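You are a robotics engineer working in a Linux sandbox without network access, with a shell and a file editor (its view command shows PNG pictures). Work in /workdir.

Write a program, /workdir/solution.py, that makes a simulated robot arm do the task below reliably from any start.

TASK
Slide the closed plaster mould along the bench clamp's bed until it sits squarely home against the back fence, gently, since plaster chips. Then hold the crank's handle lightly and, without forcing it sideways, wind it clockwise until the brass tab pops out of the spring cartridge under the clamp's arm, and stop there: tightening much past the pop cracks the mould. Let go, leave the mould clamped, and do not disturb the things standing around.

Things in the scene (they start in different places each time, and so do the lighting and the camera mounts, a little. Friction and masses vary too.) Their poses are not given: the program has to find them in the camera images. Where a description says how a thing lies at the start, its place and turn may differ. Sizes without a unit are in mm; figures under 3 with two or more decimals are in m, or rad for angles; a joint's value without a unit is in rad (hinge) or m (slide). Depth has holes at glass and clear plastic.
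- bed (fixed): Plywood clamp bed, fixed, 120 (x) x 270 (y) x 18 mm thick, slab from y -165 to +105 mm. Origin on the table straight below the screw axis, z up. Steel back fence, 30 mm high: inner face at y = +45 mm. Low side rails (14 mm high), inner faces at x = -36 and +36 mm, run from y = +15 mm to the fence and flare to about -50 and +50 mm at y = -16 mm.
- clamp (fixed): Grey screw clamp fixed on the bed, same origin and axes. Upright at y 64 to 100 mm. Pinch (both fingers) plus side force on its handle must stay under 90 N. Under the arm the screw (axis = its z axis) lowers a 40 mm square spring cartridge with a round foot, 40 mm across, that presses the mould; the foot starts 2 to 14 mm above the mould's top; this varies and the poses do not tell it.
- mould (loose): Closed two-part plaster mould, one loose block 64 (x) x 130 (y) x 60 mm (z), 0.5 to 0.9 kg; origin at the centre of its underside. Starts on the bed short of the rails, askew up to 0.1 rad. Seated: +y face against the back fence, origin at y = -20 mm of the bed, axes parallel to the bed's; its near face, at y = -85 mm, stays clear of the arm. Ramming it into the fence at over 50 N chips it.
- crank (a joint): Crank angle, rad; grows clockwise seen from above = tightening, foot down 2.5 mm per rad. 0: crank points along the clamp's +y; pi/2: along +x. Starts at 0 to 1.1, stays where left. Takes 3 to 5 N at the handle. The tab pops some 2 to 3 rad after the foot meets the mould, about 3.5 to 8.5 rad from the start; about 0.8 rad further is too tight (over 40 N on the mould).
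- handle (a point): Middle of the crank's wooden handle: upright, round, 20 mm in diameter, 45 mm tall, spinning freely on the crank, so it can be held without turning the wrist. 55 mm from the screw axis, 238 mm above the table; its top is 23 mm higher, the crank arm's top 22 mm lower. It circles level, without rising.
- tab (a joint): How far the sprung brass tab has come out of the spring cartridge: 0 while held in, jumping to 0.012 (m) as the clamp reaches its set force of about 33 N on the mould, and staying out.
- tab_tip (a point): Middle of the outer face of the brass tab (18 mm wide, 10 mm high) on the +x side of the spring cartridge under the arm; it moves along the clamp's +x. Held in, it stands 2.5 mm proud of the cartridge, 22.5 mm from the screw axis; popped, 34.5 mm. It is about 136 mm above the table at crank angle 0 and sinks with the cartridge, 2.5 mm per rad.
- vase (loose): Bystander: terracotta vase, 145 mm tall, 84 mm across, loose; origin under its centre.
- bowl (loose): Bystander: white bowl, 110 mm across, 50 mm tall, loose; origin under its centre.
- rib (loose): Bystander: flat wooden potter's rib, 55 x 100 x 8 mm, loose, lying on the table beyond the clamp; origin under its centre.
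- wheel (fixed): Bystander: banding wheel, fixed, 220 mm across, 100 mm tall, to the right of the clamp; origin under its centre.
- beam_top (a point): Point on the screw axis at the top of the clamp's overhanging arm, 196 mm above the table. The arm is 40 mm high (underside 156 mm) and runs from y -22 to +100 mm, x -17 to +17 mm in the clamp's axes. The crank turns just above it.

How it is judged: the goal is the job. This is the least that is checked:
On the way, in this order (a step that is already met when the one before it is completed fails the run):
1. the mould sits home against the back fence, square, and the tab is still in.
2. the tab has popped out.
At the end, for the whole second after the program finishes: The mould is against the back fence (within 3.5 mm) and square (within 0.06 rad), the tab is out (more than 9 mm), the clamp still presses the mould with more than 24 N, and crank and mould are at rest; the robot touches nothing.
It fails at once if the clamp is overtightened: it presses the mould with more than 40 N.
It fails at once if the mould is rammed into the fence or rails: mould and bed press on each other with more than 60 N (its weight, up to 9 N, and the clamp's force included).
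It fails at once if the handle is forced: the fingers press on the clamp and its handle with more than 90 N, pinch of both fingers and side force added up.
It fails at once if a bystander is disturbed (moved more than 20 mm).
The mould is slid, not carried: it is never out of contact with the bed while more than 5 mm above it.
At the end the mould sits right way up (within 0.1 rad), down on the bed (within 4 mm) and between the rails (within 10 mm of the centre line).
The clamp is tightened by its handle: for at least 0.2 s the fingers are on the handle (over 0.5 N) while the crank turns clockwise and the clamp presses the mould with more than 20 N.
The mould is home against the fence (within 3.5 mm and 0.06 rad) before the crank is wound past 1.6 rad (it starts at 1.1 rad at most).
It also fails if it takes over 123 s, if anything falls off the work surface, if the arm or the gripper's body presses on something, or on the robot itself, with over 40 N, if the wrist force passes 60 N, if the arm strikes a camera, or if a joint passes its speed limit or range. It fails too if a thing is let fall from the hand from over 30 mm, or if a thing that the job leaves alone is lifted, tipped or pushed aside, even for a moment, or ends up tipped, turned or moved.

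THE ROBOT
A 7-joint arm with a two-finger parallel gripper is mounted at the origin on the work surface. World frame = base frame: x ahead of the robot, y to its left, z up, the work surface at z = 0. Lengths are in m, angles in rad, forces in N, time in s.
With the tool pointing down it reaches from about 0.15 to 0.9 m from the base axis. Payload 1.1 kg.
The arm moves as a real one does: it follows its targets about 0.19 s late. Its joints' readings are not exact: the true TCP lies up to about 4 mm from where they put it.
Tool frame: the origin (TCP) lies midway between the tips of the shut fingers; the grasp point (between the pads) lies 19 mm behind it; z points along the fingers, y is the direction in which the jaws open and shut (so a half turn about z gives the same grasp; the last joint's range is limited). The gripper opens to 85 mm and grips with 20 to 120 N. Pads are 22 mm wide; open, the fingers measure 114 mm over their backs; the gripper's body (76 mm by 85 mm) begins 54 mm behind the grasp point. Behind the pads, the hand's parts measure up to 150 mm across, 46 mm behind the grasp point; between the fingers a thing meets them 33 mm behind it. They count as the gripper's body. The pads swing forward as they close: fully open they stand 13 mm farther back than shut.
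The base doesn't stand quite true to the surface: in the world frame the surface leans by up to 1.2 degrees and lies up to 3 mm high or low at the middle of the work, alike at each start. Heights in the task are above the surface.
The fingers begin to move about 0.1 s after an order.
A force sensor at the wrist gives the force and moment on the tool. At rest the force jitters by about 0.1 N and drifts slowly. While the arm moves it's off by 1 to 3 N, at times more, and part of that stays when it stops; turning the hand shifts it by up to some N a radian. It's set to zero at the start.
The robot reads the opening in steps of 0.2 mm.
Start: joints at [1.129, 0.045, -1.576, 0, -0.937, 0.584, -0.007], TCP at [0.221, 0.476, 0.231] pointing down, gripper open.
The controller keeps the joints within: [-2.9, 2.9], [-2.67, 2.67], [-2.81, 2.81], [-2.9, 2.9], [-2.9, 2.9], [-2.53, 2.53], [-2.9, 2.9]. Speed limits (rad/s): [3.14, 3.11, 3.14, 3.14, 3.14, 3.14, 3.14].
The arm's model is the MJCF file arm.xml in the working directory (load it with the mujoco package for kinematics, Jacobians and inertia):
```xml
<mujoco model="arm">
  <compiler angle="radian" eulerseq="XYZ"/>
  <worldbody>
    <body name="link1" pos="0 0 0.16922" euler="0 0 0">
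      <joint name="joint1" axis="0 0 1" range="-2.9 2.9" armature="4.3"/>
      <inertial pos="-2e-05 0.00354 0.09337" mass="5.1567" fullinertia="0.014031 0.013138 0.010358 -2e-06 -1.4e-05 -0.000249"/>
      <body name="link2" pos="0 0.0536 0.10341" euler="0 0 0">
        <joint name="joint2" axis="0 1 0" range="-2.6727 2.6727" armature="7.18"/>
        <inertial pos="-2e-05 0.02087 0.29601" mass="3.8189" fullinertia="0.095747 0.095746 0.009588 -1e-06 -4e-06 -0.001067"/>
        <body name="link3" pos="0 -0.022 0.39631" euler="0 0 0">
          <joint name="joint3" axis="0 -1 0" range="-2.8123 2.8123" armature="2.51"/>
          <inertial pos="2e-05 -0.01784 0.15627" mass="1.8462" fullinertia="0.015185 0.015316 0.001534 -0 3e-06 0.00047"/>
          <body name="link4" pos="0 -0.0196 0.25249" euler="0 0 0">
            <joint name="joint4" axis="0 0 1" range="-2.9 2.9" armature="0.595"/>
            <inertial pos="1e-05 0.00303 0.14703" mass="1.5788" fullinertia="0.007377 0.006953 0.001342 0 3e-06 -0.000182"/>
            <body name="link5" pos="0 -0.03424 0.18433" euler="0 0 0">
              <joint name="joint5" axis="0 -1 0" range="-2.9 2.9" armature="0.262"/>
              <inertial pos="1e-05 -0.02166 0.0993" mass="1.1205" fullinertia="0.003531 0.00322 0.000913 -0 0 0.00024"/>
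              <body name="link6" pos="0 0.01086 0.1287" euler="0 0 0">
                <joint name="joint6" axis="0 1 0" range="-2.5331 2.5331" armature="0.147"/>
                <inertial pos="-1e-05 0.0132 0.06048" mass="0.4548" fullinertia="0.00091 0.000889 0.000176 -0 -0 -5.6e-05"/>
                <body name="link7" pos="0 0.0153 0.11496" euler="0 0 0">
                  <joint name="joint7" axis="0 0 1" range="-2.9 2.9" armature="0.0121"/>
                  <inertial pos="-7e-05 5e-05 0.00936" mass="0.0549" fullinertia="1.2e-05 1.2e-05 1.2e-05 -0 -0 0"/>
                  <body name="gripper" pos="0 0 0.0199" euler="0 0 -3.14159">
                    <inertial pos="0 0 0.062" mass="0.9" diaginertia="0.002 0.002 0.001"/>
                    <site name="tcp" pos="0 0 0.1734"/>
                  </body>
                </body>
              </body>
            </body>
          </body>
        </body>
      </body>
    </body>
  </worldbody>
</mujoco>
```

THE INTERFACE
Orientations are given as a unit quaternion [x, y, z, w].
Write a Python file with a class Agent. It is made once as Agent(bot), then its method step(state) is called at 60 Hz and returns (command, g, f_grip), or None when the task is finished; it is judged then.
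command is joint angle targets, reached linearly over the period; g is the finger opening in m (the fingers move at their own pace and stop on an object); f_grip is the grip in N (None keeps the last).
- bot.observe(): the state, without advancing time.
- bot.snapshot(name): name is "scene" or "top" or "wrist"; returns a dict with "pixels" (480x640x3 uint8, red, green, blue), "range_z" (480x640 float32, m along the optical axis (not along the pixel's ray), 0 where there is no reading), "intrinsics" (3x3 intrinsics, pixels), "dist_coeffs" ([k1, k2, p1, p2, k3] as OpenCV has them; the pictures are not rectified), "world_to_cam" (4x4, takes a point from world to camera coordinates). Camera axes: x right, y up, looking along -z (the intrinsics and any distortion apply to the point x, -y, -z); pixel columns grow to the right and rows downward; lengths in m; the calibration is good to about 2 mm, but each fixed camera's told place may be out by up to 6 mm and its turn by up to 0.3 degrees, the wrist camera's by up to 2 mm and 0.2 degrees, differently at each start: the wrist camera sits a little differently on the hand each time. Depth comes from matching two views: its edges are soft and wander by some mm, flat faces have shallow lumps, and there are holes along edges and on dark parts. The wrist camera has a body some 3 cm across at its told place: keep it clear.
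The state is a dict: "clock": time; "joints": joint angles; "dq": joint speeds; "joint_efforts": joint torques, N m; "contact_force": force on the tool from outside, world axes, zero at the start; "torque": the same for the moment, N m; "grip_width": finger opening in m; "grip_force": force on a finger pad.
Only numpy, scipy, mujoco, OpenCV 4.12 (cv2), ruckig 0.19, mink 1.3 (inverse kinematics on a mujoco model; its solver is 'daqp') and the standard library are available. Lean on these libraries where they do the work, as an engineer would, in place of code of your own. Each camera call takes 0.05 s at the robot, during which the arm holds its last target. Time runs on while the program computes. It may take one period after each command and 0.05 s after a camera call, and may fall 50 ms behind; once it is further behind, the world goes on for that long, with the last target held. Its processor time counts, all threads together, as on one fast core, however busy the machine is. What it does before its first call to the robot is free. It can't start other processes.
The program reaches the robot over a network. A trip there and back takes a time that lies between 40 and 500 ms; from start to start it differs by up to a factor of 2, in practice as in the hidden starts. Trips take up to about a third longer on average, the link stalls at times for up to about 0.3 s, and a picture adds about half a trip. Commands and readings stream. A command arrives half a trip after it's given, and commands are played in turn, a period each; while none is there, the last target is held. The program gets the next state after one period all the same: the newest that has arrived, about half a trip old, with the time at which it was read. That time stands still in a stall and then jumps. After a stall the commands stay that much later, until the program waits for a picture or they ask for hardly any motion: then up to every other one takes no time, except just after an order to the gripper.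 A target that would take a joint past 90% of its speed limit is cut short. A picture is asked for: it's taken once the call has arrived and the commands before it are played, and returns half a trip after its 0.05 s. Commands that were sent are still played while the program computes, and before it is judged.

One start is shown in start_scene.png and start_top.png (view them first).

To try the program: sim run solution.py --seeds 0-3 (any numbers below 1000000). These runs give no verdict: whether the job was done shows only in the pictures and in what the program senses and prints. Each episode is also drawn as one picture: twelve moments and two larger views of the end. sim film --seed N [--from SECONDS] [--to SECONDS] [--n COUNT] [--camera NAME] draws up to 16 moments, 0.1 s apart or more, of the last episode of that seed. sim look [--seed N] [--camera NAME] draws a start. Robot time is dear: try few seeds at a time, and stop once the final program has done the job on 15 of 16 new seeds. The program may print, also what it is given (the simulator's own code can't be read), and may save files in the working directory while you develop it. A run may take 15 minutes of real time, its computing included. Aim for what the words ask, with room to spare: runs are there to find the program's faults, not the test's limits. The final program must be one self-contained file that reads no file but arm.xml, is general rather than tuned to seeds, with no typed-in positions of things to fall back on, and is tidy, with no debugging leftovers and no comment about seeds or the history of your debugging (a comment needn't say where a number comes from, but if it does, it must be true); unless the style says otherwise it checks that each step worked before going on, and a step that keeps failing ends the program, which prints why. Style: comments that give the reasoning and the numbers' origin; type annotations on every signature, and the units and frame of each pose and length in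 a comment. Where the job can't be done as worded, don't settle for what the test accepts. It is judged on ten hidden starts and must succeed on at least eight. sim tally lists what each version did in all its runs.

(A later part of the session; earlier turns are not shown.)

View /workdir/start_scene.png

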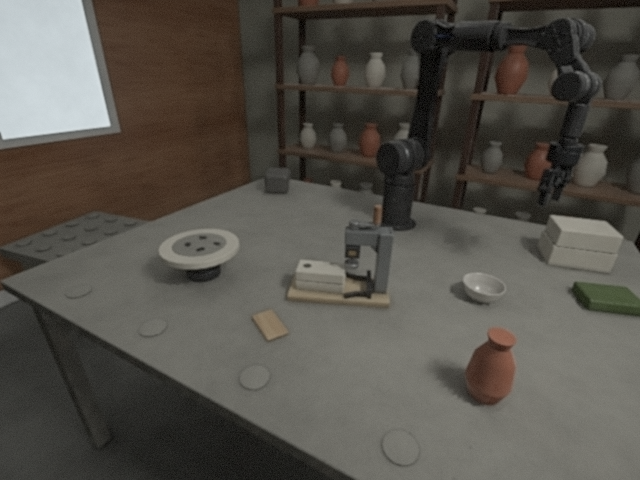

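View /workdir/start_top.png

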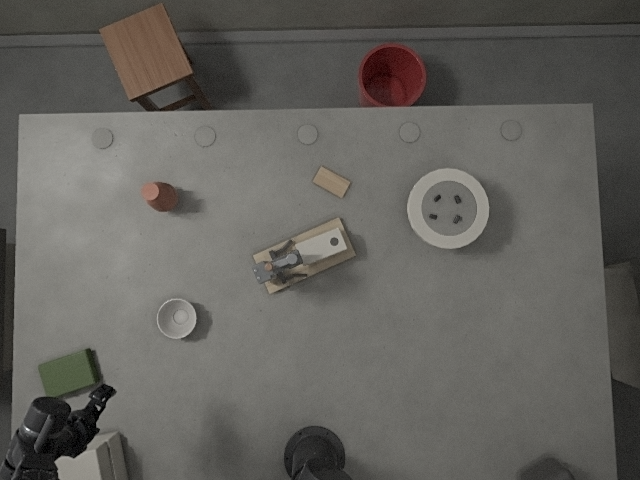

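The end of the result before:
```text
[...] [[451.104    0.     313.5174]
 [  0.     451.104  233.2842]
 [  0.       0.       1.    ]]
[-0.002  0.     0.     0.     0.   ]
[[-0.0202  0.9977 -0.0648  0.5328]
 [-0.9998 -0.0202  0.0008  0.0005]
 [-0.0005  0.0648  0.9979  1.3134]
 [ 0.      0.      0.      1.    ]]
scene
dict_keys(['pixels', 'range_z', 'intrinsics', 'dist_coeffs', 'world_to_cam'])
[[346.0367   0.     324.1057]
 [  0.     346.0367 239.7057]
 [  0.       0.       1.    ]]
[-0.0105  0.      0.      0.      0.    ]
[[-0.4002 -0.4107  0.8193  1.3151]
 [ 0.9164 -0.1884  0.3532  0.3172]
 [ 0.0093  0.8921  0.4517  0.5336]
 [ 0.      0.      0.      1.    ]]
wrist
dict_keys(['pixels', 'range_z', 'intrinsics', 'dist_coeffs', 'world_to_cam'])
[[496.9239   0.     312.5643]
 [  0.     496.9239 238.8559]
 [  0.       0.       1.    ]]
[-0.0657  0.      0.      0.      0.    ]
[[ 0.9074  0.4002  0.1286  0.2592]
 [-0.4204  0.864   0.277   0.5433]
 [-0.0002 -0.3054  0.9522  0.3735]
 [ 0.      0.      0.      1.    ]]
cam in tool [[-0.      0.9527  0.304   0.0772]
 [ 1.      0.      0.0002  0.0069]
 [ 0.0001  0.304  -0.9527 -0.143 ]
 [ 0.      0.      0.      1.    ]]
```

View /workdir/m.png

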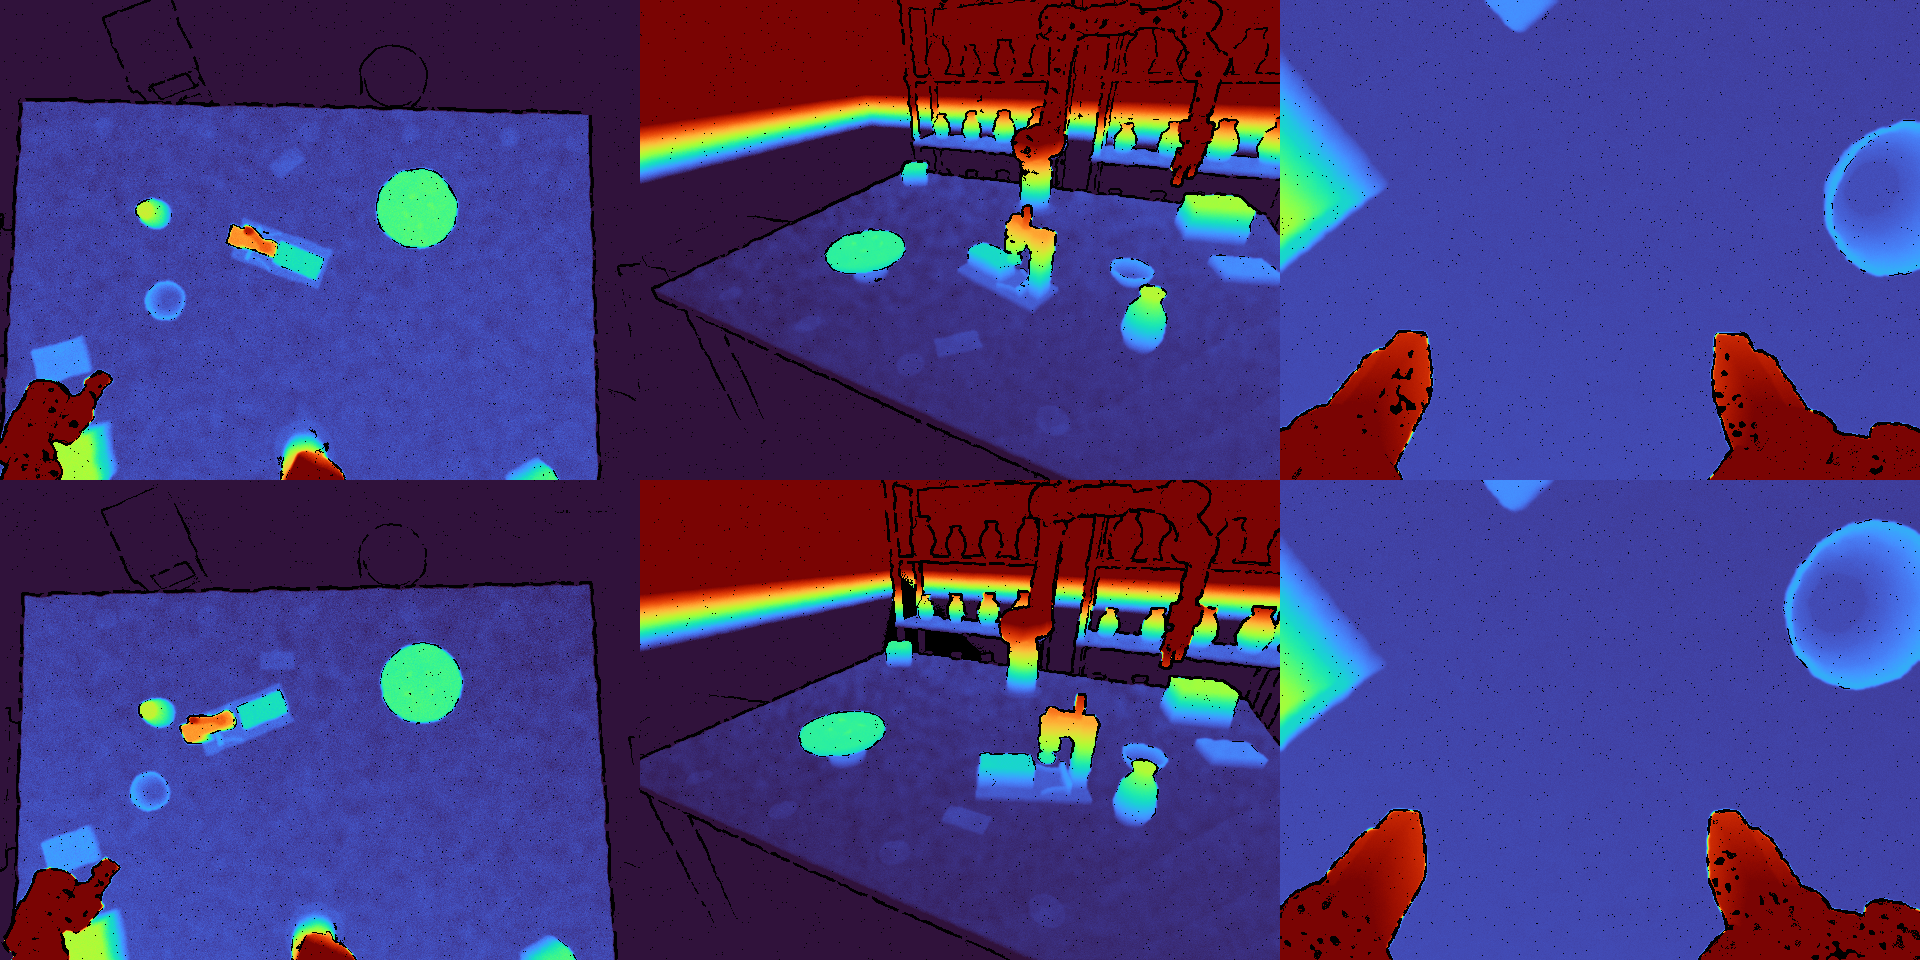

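```bash
cd /workdir; cat > base.py <<'E'
import numpy as np, pickle, time, cv2, mujoco, mink
from ruckig import Ruckig, InputParameter, Trajectory
from scipy.spatial.transform import Rotation as Rot
DT=1/60
def cloud(s):
    K=s['intrinsics'];u,v=np.meshgrid(np.arange(640.),np.arange(480.))
    n=cv2.undistortPoints(np.stack([u,v],-1).reshape(-1,1,2),K,np.array(s['dist_coeffs'])).reshape(480,640,2)
    z=s['range_z'];p=np.stack([n[...,0]*z,-n[...,1]*z,-z],-1)
    T=np.linalg.inv(s['world_to_cam']);P=p@T[:3,:3].T+T[:3,3];P[z==0]=np.nan;return P
def coarse(s):
    P=cloud(s);z=P[...,2]
    n,l,st,_=cv2.connectedComponentsWithStats(((z>.17)&(z<.28)).astype('u1'))
    c=[np.mean(P[l==i],0) for i in range(1,n) if 300<st[i,4]<1500]
    b=[p for p in c if p[0]>.3 and abs(p[1])<.4][0]
    m=(z>.068)&(z<.09)&(np.linalg.norm(P[...,:2]-b[:2],axis=-1)<.2)
    n,l,st,_=cv2.connectedComponentsWithStats(m.astype('u1'));i=1+st[1:,4].argmax()
    mm=P[l==i].mean(0);y=b[:2]-mm[:2];y/=np.linalg.norm(y)
    T=np.eye(4);T[:2,1]=y;T[:2,0]=y[1],-y[0];T[:2,3]=b[:2]-.039*y;return T
def tool(p,yaw,tilt=0):
    T=np.eye(4);T[:3,:3]=Rot.from_euler('ZYX',[yaw,-tilt,np.pi]).as_matrix();T[:3,3]=p;return T
class Base:
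    def __init__(s,bot):
        s.bot=bot;s.m=mujoco.MjModel.from_xml_path('arm.xml');s.c=mink.Configuration(s.m);s.c2=mink.Configuration(s.m)
        s.ft=mink.FrameTask('tcp','site',1.,.3);s.pt=mink.PostureTask(s.m,np.array([0,0,0,.02,0,0,0]));s.pt.set_target(np.zeros(7))
        s.g=.085;s.f=20;s.gen=None;s.log=[];s.shots=[]
    def fk(s,q):
        s.c2.update(q);return s.c2.get_transform_frame_to_world('tcp','site').as_matrix()
    def ik(s,T):
        s.ft.set_target(mink.SE3.from_matrix(T))
        for _ in range(2): s.c.integrate_inplace(mink.solve_ik(s.c,[s.ft,s.pt],1.,'daqp',1e-6),1.)
        s.T=T;return s.c.q.copy()
    def move(s,T,v=.25):
        A=s.T;r=Rot.from_matrix(T[:3,:3]@A[:3,:3].T).as_rotvec();d=T[:3,3]-A[:3,3]
        L=max(np.linalg.norm(d),np.linalg.norm(r)*.25,1e-4)
        i=InputParameter(1);i.target_position=[L];i.max_velocity=[v];i.max_acceleration=[.5];i.max_jerk=[3.];tr=Trajectory(1);Ruckig(1).calculate(i,tr)
        for t in np.arange(DT,tr.duration+DT,DT):
            u=tr.at_time(min(t,tr.duration))[0][0]/L;B=np.eye(4);B[:3,:3]=Rot.from_rotvec(r*u).as_matrix()@A[:3,:3];B[:3,3]=A[:3,3]+u*d
            yield s.ik(B)
    def wait(s,t):
        for _ in range(int(t/DT)): yield s.c.q.copy()
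    def snap(s,n):
        o=s.bot.snapshot(n);o['name']=n;o['st']=s.bot.observe();o['T']=s.T;s.shots.append(o);return o
    def step(s,st):
        s.st=st
        if s.gen is None:
            s.c.update(st['joints']);s.T=s.fk(st['joints']);s.gen=s.run()
        q=next(s.gen,None)
        if q is None:
            pickle.dump((s.shots,s.log),open(f'/workdir/d/{s.tag}_{int(time.time()*1000)}.pkl','wb'));return None
        s.log.append((st,q,s.T));return q,s.g,s.f
E
cat base.py > probe1.py; cat >> probe1.py <<'E'
class Agent(Base):
    tag='p1'
    def run(s):
        C=coarse(s.snap('top'));print(C);s.snap('scene')
        A=s.T.copy();A[2,3]=.35;yield from s.move(A)
        for p,y,t in [((-.02,0,.33),0,0),((0.0,-.04,.33),0,-.0),((0,0,.33),-np.pi/2,0),((0,0.02,.33),-np.pi/2,.3),((0,-.02,.33),np.pi/2,0),((0,-.09,.17),-np.pi/2,-.26),((0,-.09,.3),-np.pi/2,-.26),((-.055,0,.29),0,0),((.055,0,.29),0,0)]:
            yield from s.move(C@tool(p,y,t));yield from s.wait(.6);s.snap('wrist')
E
sim run probe1.py --seeds 1-2
```

```text
seed 1: ran (32.29 s, 0.14 s of it while the program computed)
  peaks (forces smoothed over 0.04 s; joint_speed as a share of its limit): {'wrist_N': 0.57, 'joint_speed': 0.72}
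  printed:
    [[ 0.93745533 -0.34810559  0.          0.59380554]
     [ 0.34810559  0.93745533  0.          0.23064154]
     [ 0.          0.          1.          0.        ]
     [ 0.          0.          0.          1.        ]]
seed 2: ran (31.57 s, 0.07 s of it while the program computed)
  peaks (forces smoothed over 0.04 s; joint_speed as a share of its limit): {'wrist_N': 1.01, 'joint_speed': 0.77}
  printed:
    [[ 0.92563163  0.37842579  0.          0.57781659]
     [-0.37842579  0.92563163  0.          0.10700048]
     [ 0.          0.          1.          0.        ]
     [ 0.          0.          0.          1.        ]]
seed 1 drawn, picture: /workdir/pics/film_4_1.png
seed 2 drawn, picture: /workdir/pics/film_4_2.png
2 run
```

```bash
cd /workdir; cat > an1.py <<'E'
from base import *
import glob
np.set_printoptions(precision=4,suppress=True)
for k,f in enumerate(sorted(glob.glob('d/p1*'))):
    sh,log=pickle.load(open(f,'rb'));b=Base(None)
    w=[s for s in sh if s['name']=='wrist']
    im=[s['pixels'][...,::-1] for s in w]
    cv2.imwrite(f'm{k}.png',np.vstack([np.hstack(im[i:i+3]) for i in (0,3,6)]))
    im=[]
    for s in w:
        P=cloud(s);i=cv2.applyColorMap(np.clip((np.nan_to_num(P[...,2])+.02)/.3*255,0,255).astype('u1'),cv2.COLORMAP_TURBO);i[s['range_z']==0]=0;im.append(i)
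        print(s['st']['clock'],s['st']['joints'],(b.fk(s['st']['joints'])-s['T'])[:3,3]*1e3,s['st']['contact_force'],(np.linalg.inv(b.fk(s['st']['joints']))@np.linalg.inv(s['world_to_cam']))[:3,3])
    cv2.imwrite(f'z{k}.png',np.vstack([np.hstack(im[i:i+3]) for i in (0,3,6)]))
E
python an1.py; python -c "import matplotlib"
```

View /workdir/m0.png

View /workdir/z0.png

```text
5.55 [ 0.1953  0.1265 -1.2939  0.0001 -0.9577  0.7635  0.5833] [-0.0589  0.0876  0.0144] [-2.2047 -0.9338 -0.0033] [ 0.0768  0.0068 -0.1426]
7.3917 [ 0.1169  0.1174 -1.3033  0.0001 -0.9608  0.7601  0.5049] [-0.0017  0.083   0.0081] [-2.2277 -0.697   0.1174] [ 0.0769  0.0068 -0.1425]
10.675 [ 0.1764  0.1659 -1.2525  0.0001 -0.9442  0.779   2.1353] [-0.0339  0.027  -0.0322] [-2.6545  1.1736 -0.1494] [ 0.077   0.0069 -0.1425]
12.675 [ 0.3261  0.2317 -1.3697 -0.2274 -0.1466  1.5892  2.2698] [-0.0274 -0.0249  0.0255] [-2.7279  1.4044 -0.0549] [ 0.0771  0.0069 -0.1426]
17.5083 [ 0.1472  0.0404 -1.5229 -0.0002 -0.2718  1.3063 -1.0355] [ 0.0498 -0.0448  0.0136] [ 0.1101 -0.0305 -0.1126] [ 0.0769  0.0069 -0.1426]
22.3833 [-0.1651  0.3406 -1.3717  0.2576 -1.8294 -0.4521  1.7506] [-0.0094  0.2496  0.0917] [-2.5635  1.0175  0.3128] [ 0.0769  0.0068 -0.1425]
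24.6167 [-0.1185  0.5375 -0.9797  0.2493 -2.8999 -1.3457  1.8451] [-0.008   0.0345 -0.022 ] [-2.857   1.1575  0.1192] [ 0.077   0.0069 -0.1425]
27.9083 [ 0.2306  0.6162 -0.8501  0.     -2.9    -1.2236  0.6188] [-0.1111 -0.0887 -0.3272] [-2.2414 -0.9058  0.5898] [ 0.077   0.007  -0.1426]
30.075 [ 0.1301  1.0333 -0.0048 -0.     -2.7962 -0.6926  0.5181] [-0.1035  0.04    0.0673] [-2.2701 -1.0558 -0.0558] [ 0.0767  0.0068 -0.1427]
5.6167 [ 0.3647  0.2356 -1.1764  0.0001 -0.9203  0.8093  0.009 ] [-0.08    0.0828  0.0251] [-3.3423 -0.6179  0.1535] [ 0.0768  0.0067 -0.1426]
7.5667 [ 0.3016  0.2853 -1.1201  0.0001 -0.903   0.8331 -0.054 ] [-0.0387  0.0683  0.0142] [-3.4602 -0.7002 -0.0071] [ 0.0769  0.0067 -0.1426]
10.9167 [ 0.3643  0.2854 -1.1207  0.0001 -0.903   0.8331  1.5796] [ 0.3983  0.1845 -0.3547] [-6.743   4.2503  0.0757] [ 0.077   0.0068 -0.1429]
12.9833 [ 0.5501  0.2221 -1.3586 -0.2932 -0.2584  1.3599  1.7599] [ 0.0358 -0.0452 -0.1299] [-7.2805  5.0096 -0.631 ] [ 0.077   0.0069 -0.1421]
17.9 [ 0.3329  0.1963 -1.3417 -0.0002 -0.3278  1.2757 -1.5934] [ 0.028  -0.0484  0.0056] [ 1.821   3.2547 -0.1602] [ 0.0769  0.0069 -0.1425]
22.8417 [ 0.0574  0.5163 -1.1109  0.2473 -1.3276  0.2642  1.2681] [-0.049  -0.0026  0.0242] [-6.6878  3.4935  0.8184] [ 0.0769  0.0069 -0.1426]
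25.1667 [ 0.0854  0.2591 -1.3263  0.2497 -0.392   1.2333  1.3057] [ 0.04   -0.0045 -0.0201] [-6.5909  3.2702  0.5018] [ 0.0771  0.0068 -0.1425]
28.5583 [ 0.3651  0.0819 -1.5061  0.0001 -0.4838  1.0698  0.0096] [ 0.0203 -0.0033  0.0026] [-2.8661 -0.946  -0.0168] [ 0.077   0.0069 -0.1425]
30.7833 [ 0.3637  0.3534 -1.2056 -0.     -0.4219  1.1607  0.0081] [-0.0526  0.0278  0.0255] [-3.2837 -0.4672  0.2081] [ 0.0768  0.0066 -0.1427]
Traceback (most recent call last):
  File "<string>", line 1, in <module>
    import matplotlib
ModuleNotFoundError: No module named 'matplotlib'
```

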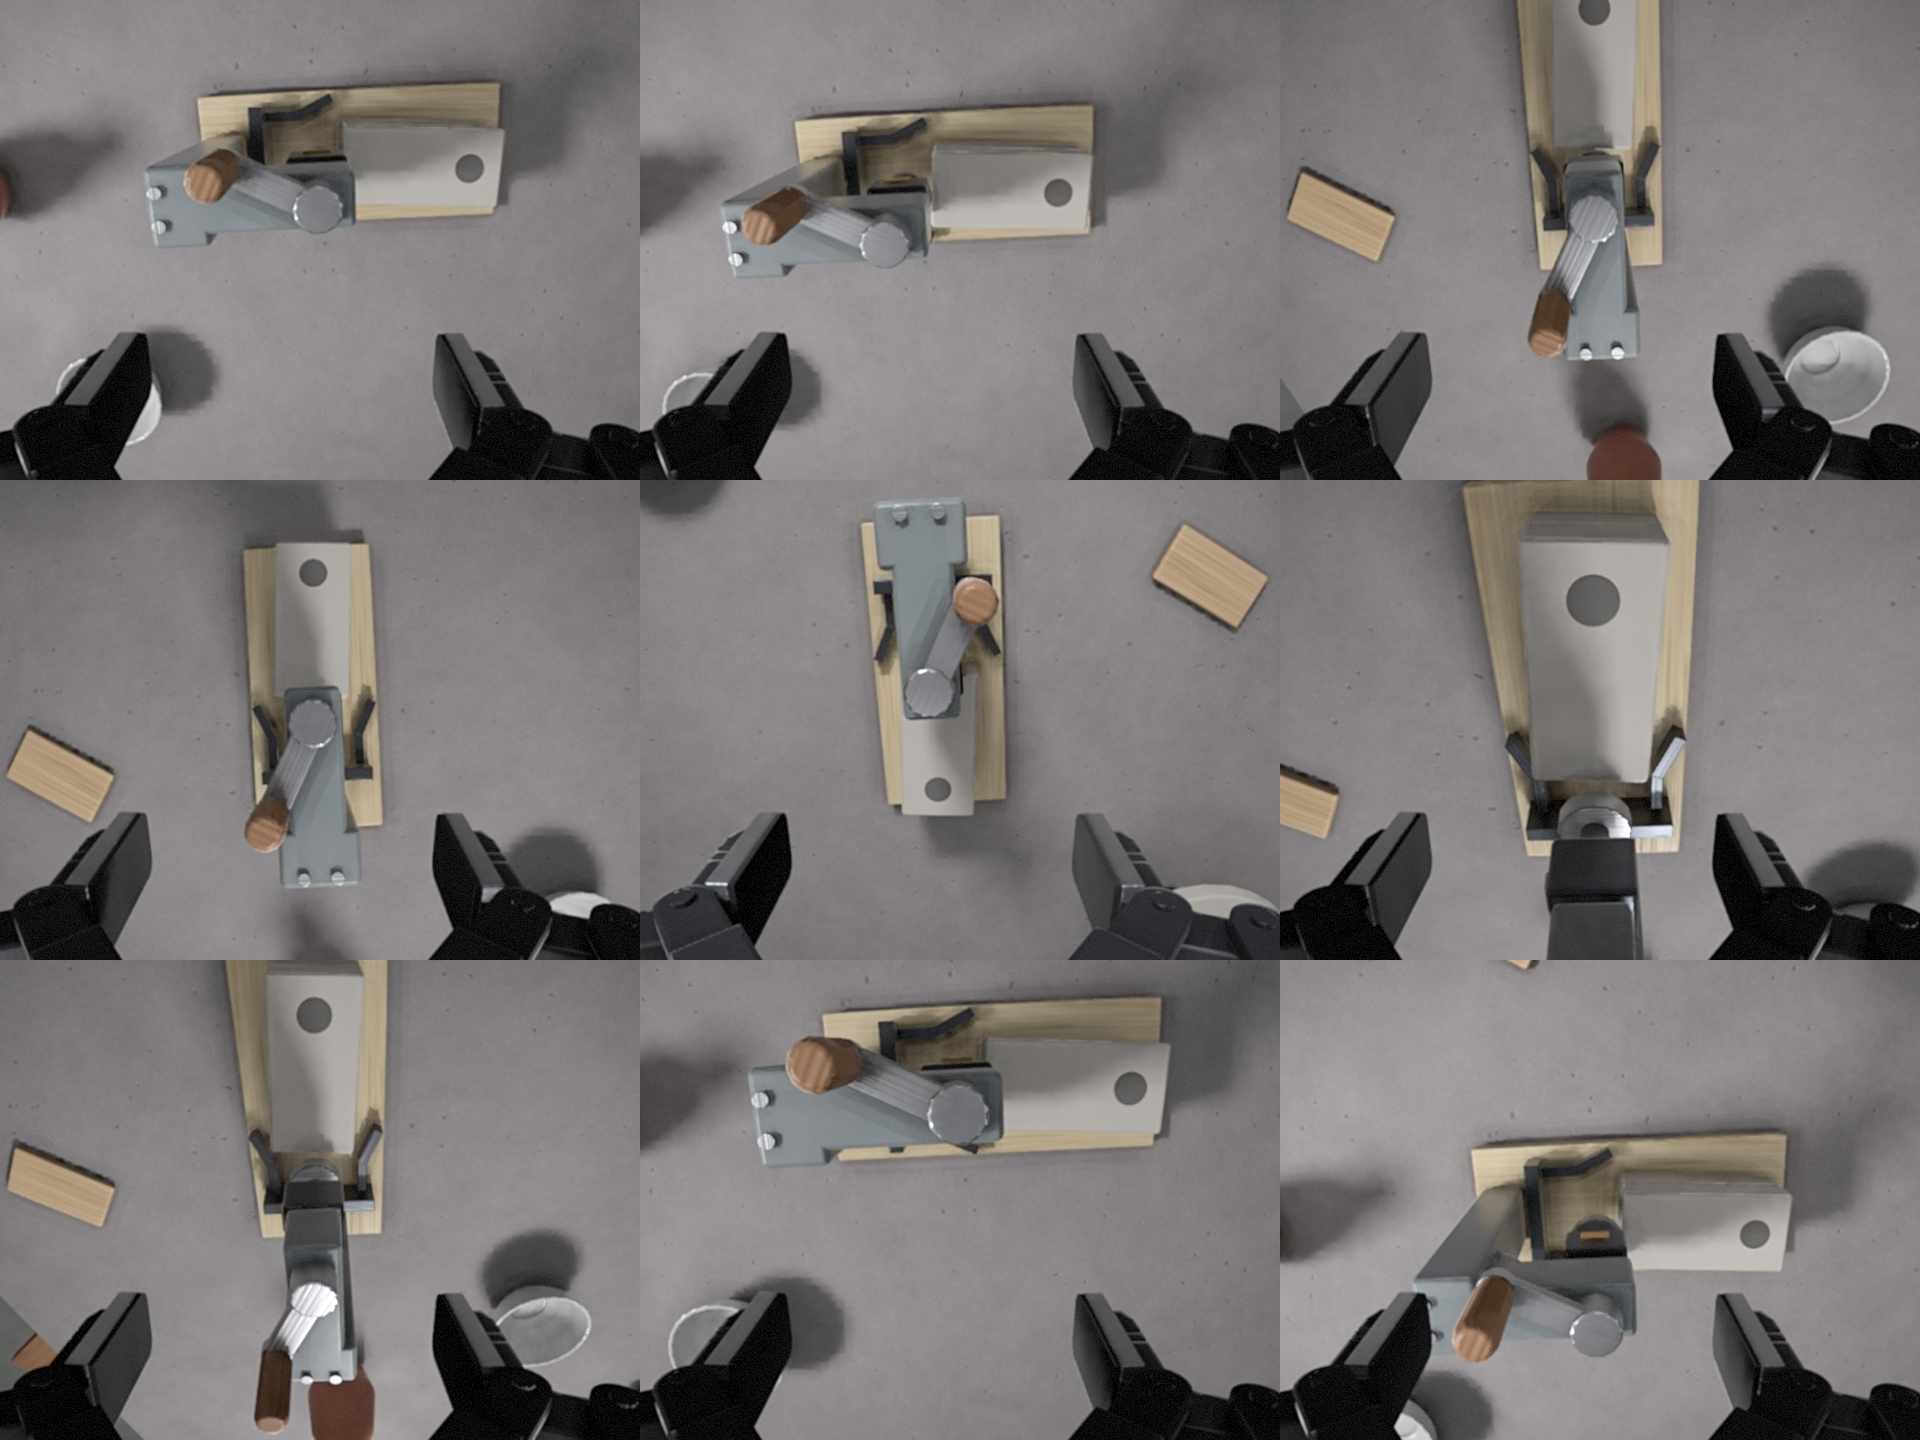

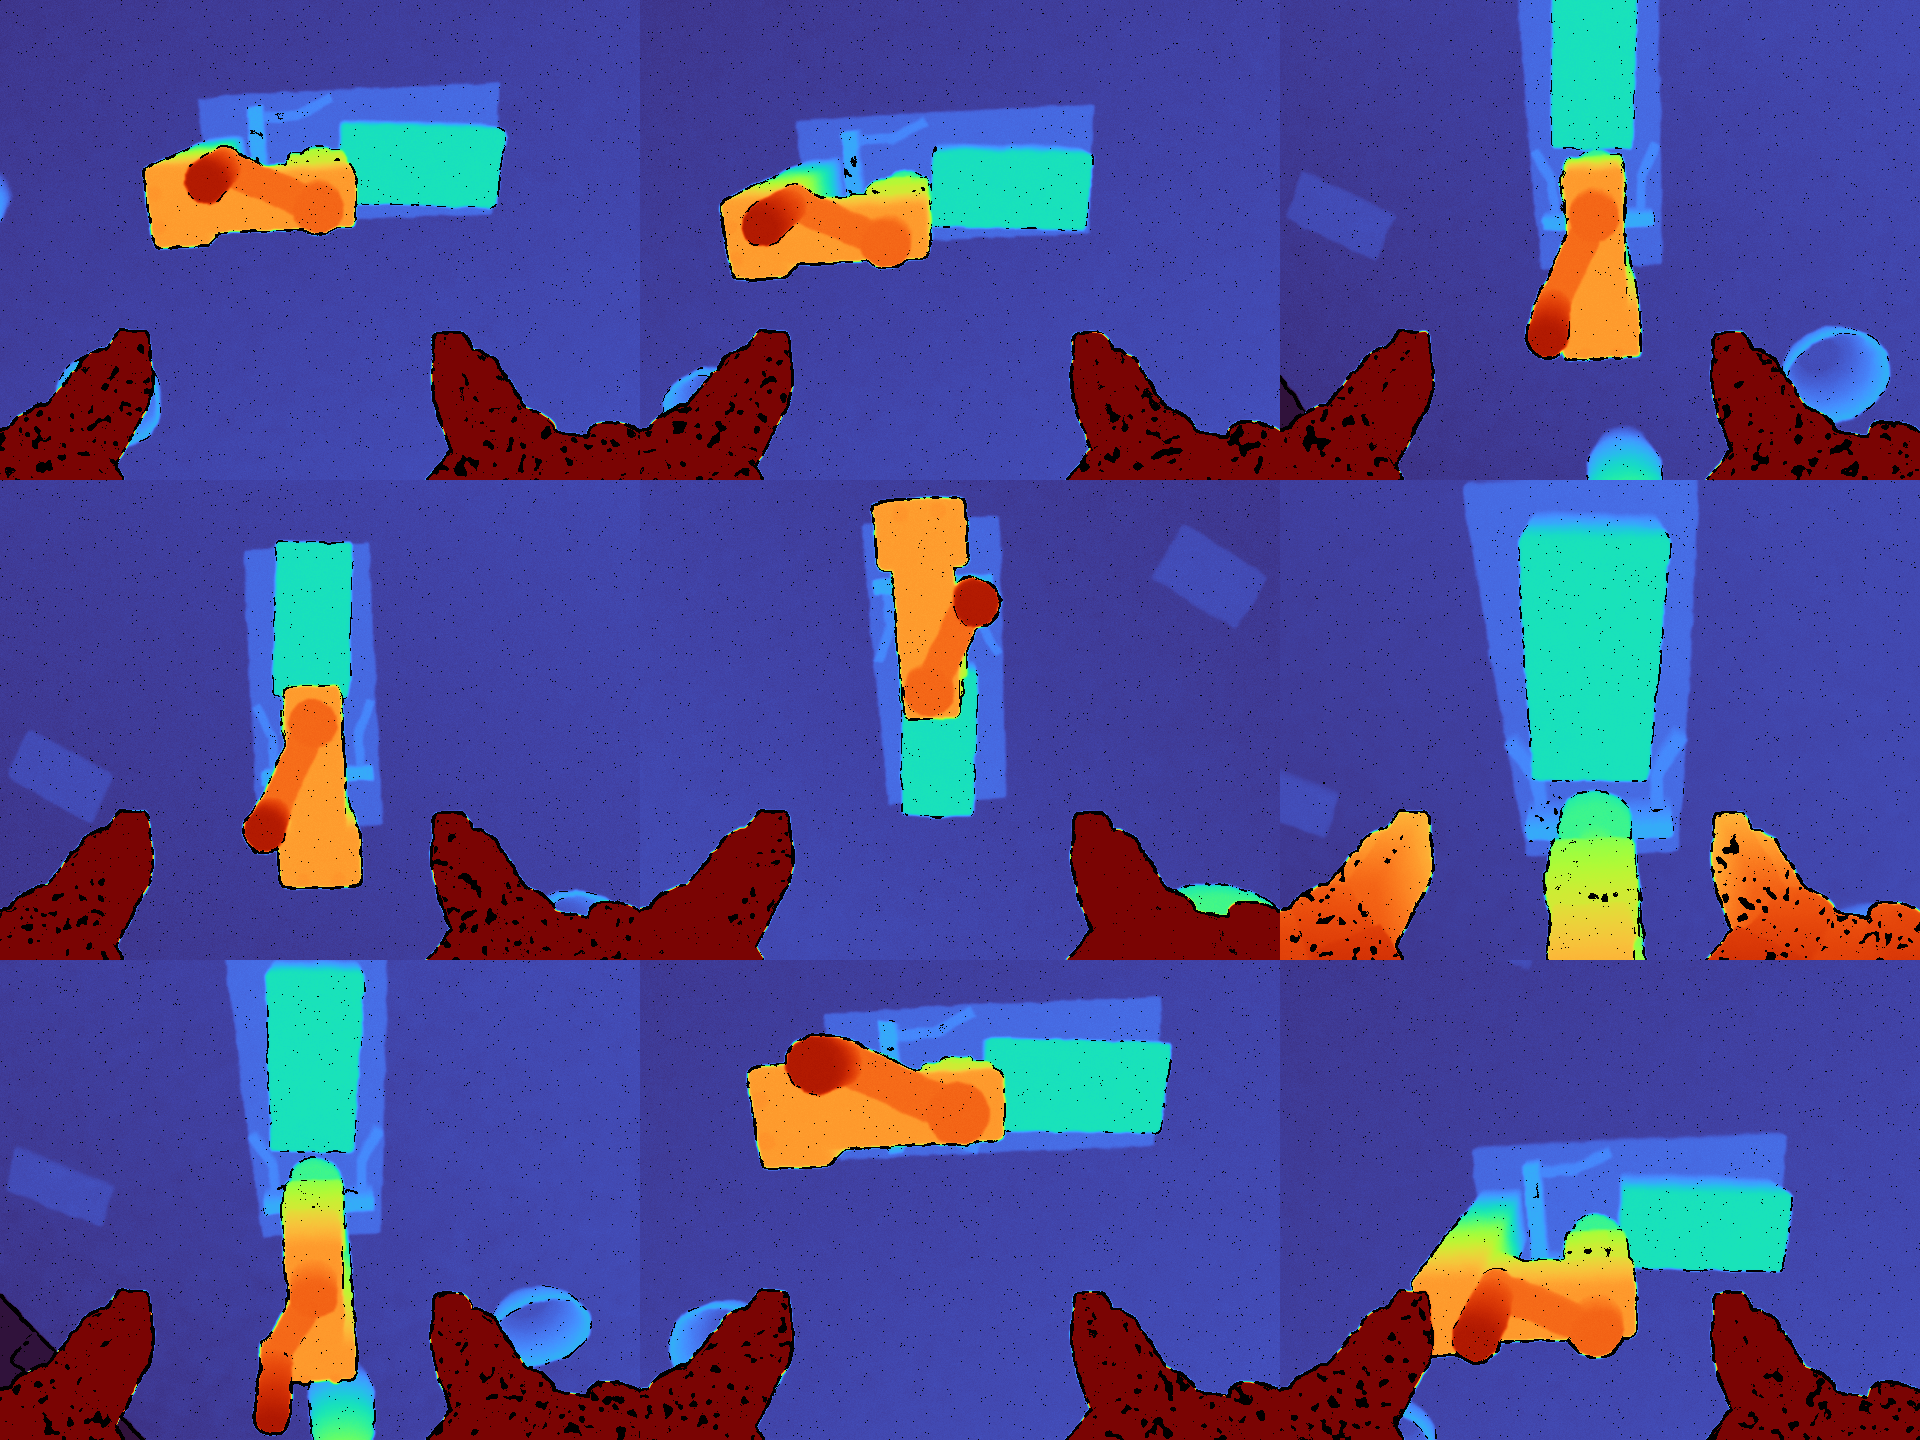

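```bash
cd /workdir; cat > an2.py <<'E'
from base import *
import glob
from scipy.optimize import least_squares
np.set_printoptions(precision=2,suppress=True,linewidth=200)
def table(P,c):
    p=P[::4,::4].reshape(-1,3);p=p[(np.abs(p[:,2])<.03)&(np.linalg.norm(p[:,:2]-c[:2],axis=1)<.35)]
    A=np.c_[p[:,:2]-c[:2],np.ones(len(p))];k=np.array([0,0,np.median(p[:,2])])
    for t in(.01,.005,.003,.002):
        m=np.abs(A@k-p[:,2])<t;k=np.linalg.lstsq(A[m],p[m,2],rcond=None)[0]
    return k
def frame(C,k):
    z=np.array([-k[0],-k[1],1]);z/=np.linalg.norm(z);x=np.cross(C[:3,1],z);x/=np.linalg.norm(x)
    T=np.eye(4);T[:3,:3]=np.c_[x,np.cross(z,x),z];T[:3,3]=*C[:2,3],k[2];return T
def outline(L,eye,h,tol,reg):
    z=L[...,2];m=(np.abs(z-h)<tol)&reg
    m=cv2.morphologyEx(m.astype('u1'),cv2.MORPH_CLOSE,np.ones((3,3)))
    m=cv2.morphologyEx(m,cv2.MORPH_OPEN,np.ones((5,5)))
    n,l,st,_=cv2.connectedComponentsWithStats(m)
    if n<2: return None,None
    hh=np.nanmedian(z[m>0])
    e=(m>0)&(cv2.erode(m,np.ones((3,3)))==0)&(cv2.dilate((z>h+tol).astype('u1'),np.ones((9,9)))==0)&(cv2.dilate((z<h-tol).astype('u1'),np.ones((7,7)))>0)&np.isfinite(z)
    p=L[e];return (eye+(p-eye)*((hh-eye[2])/(p[:,2:]-eye[2])))[:,:2],hh
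def rect(p,c,hs,x0):
    def r(x):
        q=np.abs((p-x[:2])@np.array([[np.cos(x[2]),-np.sin(x[2])],[np.sin(x[2]),np.cos(x[2])]])-c)-hs
        return q.max(1)-x[3]
    x=least_squares(r,x0,loss='soft_l1',f_scale=.002).x
    x=least_squares(r,x,loss='cauchy',f_scale=.001).x;return x*1e3,np.mean(np.abs(r(x))<.0015)
def circ(p,x0):
    r=lambda x:np.linalg.norm(p-x[:2],axis=1)-x[2]
    x=least_squares(r,x0,loss='cauchy',f_scale=.001).x;return x*1e3,np.mean(np.abs(r(x))<.001)
if __name__=='__main__':
  for k,f in enumerate(sorted(glob.glob('d/p1*'))):
    sh,log=pickle.load(open(f,'rb'));C=coarse(sh[0]);ims=[]
    print('top',table(cloud(sh[0]),C[:3,3])*1e3)
    for s in sh[2:]:
        P=cloud(s);kk=table(P,C[:3,3]);T=frame(C,kk);Ti=np.linalg.inv(T);L=P@Ti[:3,:3].T+Ti[:3,3];eye=(Ti@np.linalg.inv(s['world_to_cam']))[:3,3]
        reg=(np.abs(L[...,0])<.1)&(np.abs(L[...,1]+.03)<.17)
        print('plane',kk*1e3)
        im=np.zeros((700,300,3),'u1')
        for nm,h,tol in(('bed',.018,.007),('mould',.078,.005),('beam',.196,.005),('hub',.217,.005),('handle',.261,.004)):
            p,hh=outline(L,eye,h,tol,reg)
            if p is None or len(p)<10: continue
            if nm=='bed':o=rect(p,[0,-.03],[.06,.135],[0,0,0,0])
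            if nm=='mould':o=rect(p,[0,0],[.032,.065],[0,-.08,0,0])
            if nm=='beam':o=rect(p,[0,.039],[.017,.061],[0,0,0,0])
            if nm=='hub':o=circ(p[(np.linalg.norm(p,axis=1)<.025)],[0,0,.014]) if (np.linalg.norm(p,axis=1)<.025).sum()>5 else 0
            if nm=='handle':o=circ(p,[*p.mean(0),.01])
            print('   ',nm,round(hh*1e3,1),o)
            for q in p: cv2.circle(im,(int(150+q[0]*2e3),int(280-q[1]*2e3)),0,dict(bed=(0,255,255),mould=(255,255,255),beam=(255,100,0),hub=(0,255,0),handle=(0,0,255))[nm])
        ims.append(im)
    cv2.imwrite(f'm{k}.png',np.hstack(ims[:7]))
E
python an2.py
```

View /workdir/m1.png

```text
top [-3.39 -1.43  0.98]
plane [-12.53  -3.88  -1.28]
    bed 18.0 (array([-10.99, -10.79,  47.22,  -1.21]), np.float64(0.9678638941398866))
    mould 77.9 (array([ -8.84, -93.61, -22.86,  -1.4 ]), np.float64(0.9951456310679612))
    beam 196.0 (array([ -9.7 , -11.74,  72.79,  -1.62]), np.float64(0.6577017114914425))
    hub 215.7 (array([-9.27, -9.28, 13.22]), np.float64(0.3688888888888889))
    handle 260.8 (array([12.  , 37.82,  8.43]), np.float64(0.9935064935064936))
plane [-12.78  -3.57  -1.34]
    bed 18.1 (array([-10.81, -10.99,  52.71,  -1.1 ]), np.float64(0.99))
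    mould 77.8 (array([ -8.62, -93.76, -22.03,  -1.83]), np.float64(0.9655963302752294))
    beam 195.9 (array([ -9.32, -12.03,  67.35,  -1.42]), np.float64(0.7045454545454546))
    hub 215.6 (array([-5.75, -5.23, 14.88]), np.float64(0.14479638009049775))
    handle 260.8 (array([12.12, 37.51,  8.54]), np.float64(0.9726027397260274))
plane [-11.4   -1.26  -1.11]
    bed 18.0 (array([-9.7 , -7.2 , 50.81, -1.13]), np.float64(0.9835164835164835))
    mould 77.9 (array([ -8.06, -91.11, -17.29,  -1.9 ]), np.float64(1.0))
    beam 195.9 (array([-9.46, -9.19, 74.65, -1.56]), np.float64(0.7587209302325582))
    hub 215.7 (array([-9.12, -7.69, 13.19]), np.float64(0.5394190871369294))
    handle 260.7 (array([12.55, 40.08,  8.87]), np.float64(1.0))
plane [-9.25 -2.55 -1.53]
    bed 18.1 (array([-8.52, -6.87, 49.99, -1.09]), np.float64(0.9634782608695652))
    mould 77.9 (array([ -7.35, -90.7 , -23.92,  -1.98]), np.float64(1.0))
    beam 196.0 (array([-8.81, -7.89, 54.66, -1.72]), np.float64(0.6675461741424802))
    hub 215.7 (array([-7.99, -7.  , 13.01]), np.float64(0.5859375))
    handle 260.8 (array([13.76, 41.22,  8.55]), np.float64(1.0))
plane [-10.04  -4.92  -1.33]
    bed 18.0 (array([ -7.45, -11.81,  51.58,  -1.05]), np.float64(0.9614711033274956))
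    mould 77.8 (array([ -5.82, -95.4 , -17.6 ,  -2.13]), np.float64(0.9198717948717948))
    beam 196.0 (array([ -2.58, -16.62,  69.03,   2.63]), np.float64(0.65625))
    hub 215.7 (array([-5.76, -9.47, 13.74]), np.float64(0.33047210300429186))
    handle 260.9 (array([14.79, 37.7 ,  8.62]), np.float64(1.0))
plane [-12.9    0.81  -0.19]
    bed 18.0 (array([-9.21, -6.98, 53.37, -0.81]), np.float64(0.9988009592326139))
    mould 77.8 (array([ -7.5 , -91.97, -13.91,  -1.36]), np.float64(1.0))
    beam 196.3 (array([ -4.64, -63.14, -60.63,  27.16]), np.float64(0.444794952681388))
    hub 216.6 0
plane [-13.04   0.44  -0.04]
    bed 18.1 (array([-9.7 , -7.1 , 51.68, -1.11]), np.float64(0.9777777777777777))
    mould 77.8 (array([ -8.15, -92.18, -15.5 ,  -1.74]), np.float64(1.0))
    beam 196.0 (array([ -9.82, -10.47, 116.9 ,  -0.72]), np.float64(0.6911764705882353))
    hub 215.8 (array([-7.41, -6.87, 14.99]), np.float64(0.41714285714285715))
    handle 260.6 (array([11.59, 39.9 ,  9.54]), np.float64(0.6078431372549019))
plane [-12.43  -4.01  -0.7 ]
    bed 18.0 (array([-10.91, -11.3 ,  48.86,  -1.15]), np.float64(1.0))
    mould 77.9 (array([ -9.41, -93.87, -14.16,  -1.69]), np.float64(1.0))
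    beam 196.0 (array([ -9.95, -11.74,  72.16,  -1.57]), np.float64(0.7122736418511066))
    hub 215.8 (array([-8.4 , -7.48, 14.06]), np.float64(0.2112676056338028))
    handle 260.8 (array([11.71, 37.49,  8.85]), np.float64(1.0))
plane [-12.75  -3.45  -0.32]
    bed 18.0 (array([-9.29, -9.79, 48.01, -1.4 ]), np.float64(0.9859154929577465))
    mould 77.8 (array([ -8.16, -92.89, -30.53,  -1.14]), np.float64(0.9773755656108597))
    beam 195.7 (array([-10.14,  -7.22, -29.72,   0.92]), np.float64(0.7945205479452054))
    hub 215.5 (array([-8.87, -8.8 , 14.14]), np.float64(0.3206751054852321))
    handle 260.7 (array([13.76, 38.97,  8.95]), np.float64(0.9757575757575757))
top [-7.4   3.08  0.03]
plane [-12.9  -3.8  -2.5]
    bed 18.1 (array([ -4.49, -11.41,  -5.98,  -0.79]), np.float64(0.9303675048355899))
    mould 78.2 (array([  -3.84, -105.04,    3.32,   -1.4 ]), np.float64(0.9049676025917927))
    beam 196.6 (array([ -3.4 , -12.11,   5.14,  -1.3 ]), np.float64(0.6513761467889908))
    hub 216.3 (array([ -3.59, -10.66,  13.26]), np.float64(0.491869918699187))
    handle 261.6 (array([15.84, 38.55,  8.74]), np.float64(1.0))
plane [-12.82  -3.42  -2.34]
    bed 18.1 (array([ -3.92, -11.54,  -5.64,  -0.9 ]), np.float64(0.9851024208566108))
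    mould 78.1 (array([  -3.43, -105.78,    6.37,   -1.72]), np.float64(0.8857142857142857))
    beam 196.5 (array([ -2.38, -12.13,  16.49,  -1.16]), np.float64(0.6699029126213593))
    hub 216.3 (array([ -3.15, -10.77,  13.37]), np.float64(0.556390977443609))
    handle 261.5 (array([16.68, 38.24,  8.9 ]), np.float64(1.0))
plane [-10.13  -1.37  -2.29]
    bed 18.1 (array([ -0.51, -10.01,  -2.64,  -0.7 ]), np.float64(1.0))
    mould 78.1 (array([  -0.54, -104.82,    0.31,   -1.51]), np.float64(0.9226804123711341))
    beam 196.5 (array([ -0.6 , -12.32,   6.63,  -1.28]), np.float64(0.7891566265060241))
    hub 216.5 (array([ -0.32, -11.05,  13.26]), np.float64(0.584))
    handle 261.5 (array([18.87, 38.67,  8.95]), np.float64(0.9781021897810219))
plane [-8.47 -1.49 -2.78]
    bed 18.1 (array([  0.36, -11.02,  -8.08,  -0.47]), np.float64(0.9797794117647058))
    mould 78.1 (array([   0.35, -105.25,   -2.39,   -1.63]), np.float64(0.9800995024875622))
    beam 196.6 (array([  0.13, -11.63,   4.82,  -1.71]), np.float64(0.6904761904761905))
    hub 216.4 (array([  0.65, -10.66,  13.19]), np.float64(0.5849802371541502))
    handle 261.6 (array([19.61, 39.29,  8.76]), np.float64(1.0))
plane [-10.58  -6.32  -2.49]
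    bed 18.1 (array([ -3.36, -15.4 ,  -5.85,  -0.73]), np.float64(0.9705372616984402))
    mould 78.1 (array([  -3.37, -109.06,    3.12,   -1.98]), np.float64(1.0))
    beam 196.6 (array([  1.24, -19.71,   9.22,   2.89]), np.float64(0.6944444444444444))
    hub 216.4 (array([-0.22, -7.02, 14.79]), np.float64(0.13777777777777778))
    handle 261.7 (array([15.93, 36.51,  8.8 ]), np.float64(1.0))
plane [-11.54  -0.33  -0.78]
    bed 18.1 (array([  0.21, -10.34,  -3.71,  -0.64]), np.float64(0.9726027397260274))
    mould 78.1 (array([   0.19, -105.82,    4.62,   -1.2 ]), np.float64(0.9494949494949495))
    beam 196.3 (array([ -6.62, -57.15,  -9.47,  29.46]), np.float64(0.46757679180887374))
    hub 216.8 0
plane [-11.36  -0.42  -1.53]
    bed 18.1 (array([ -0.3 , -10.02,  -2.7 ,  -0.59]), np.float64(0.9893617021276596))
    mould 78.2 (array([  -0.01, -105.18,    5.54,   -1.37]), np.float64(0.9337349397590361))
    beam 196.5 (array([ -0.32, -12.82,  63.17,  -0.18]), np.float64(0.6844106463878327))
    hub 216.4 (array([ -0.17, -10.8 ,  14.13]), np.float64(0.48295454545454547))
    handle 261.0 (array([18.76, 37.79,  9.76]), np.float64(0.6635514018691588))
plane [-12.85  -3.69  -2.65]
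    bed 18.1 (array([ -4.05, -11.71,  -4.97,  -0.7 ]), np.float64(1.0))
    mould 78.2 (array([  -3.78, -105.12,   11.09,   -1.54]), np.float64(0.9771309771309772))
    beam 196.6 (array([ -3.24, -11.93,  18.15,  -1.49]), np.float64(0.7208835341365462))
    hub 216.3 (array([ -3.48, -10.99,  13.2 ]), np.float64(0.55625))
    handle 261.6 (array([15.54, 38.5 ,  8.84]), np.float64(1.0))
plane [-12.92  -3.78  -1.89]
    bed 18.1 (array([ -2.07, -11.58,  -6.37,  -1.37]), np.float64(0.9950617283950617))
    mould 78.1 (array([  -2.47, -104.58,   -2.46,   -1.16]), np.float64(0.94921875))
    beam 196.4 (array([ -3.44,  -8.21, -89.78,   1.47]), np.float64(0.6253602305475504))
    hub 216.1 (array([-2.54, -9.74, 14.4 ]), np.float64(0.49295774647887325))
    handle 261.5 (array([17.98, 39.23,  9.3 ]), np.float64(0.9248554913294798))
```

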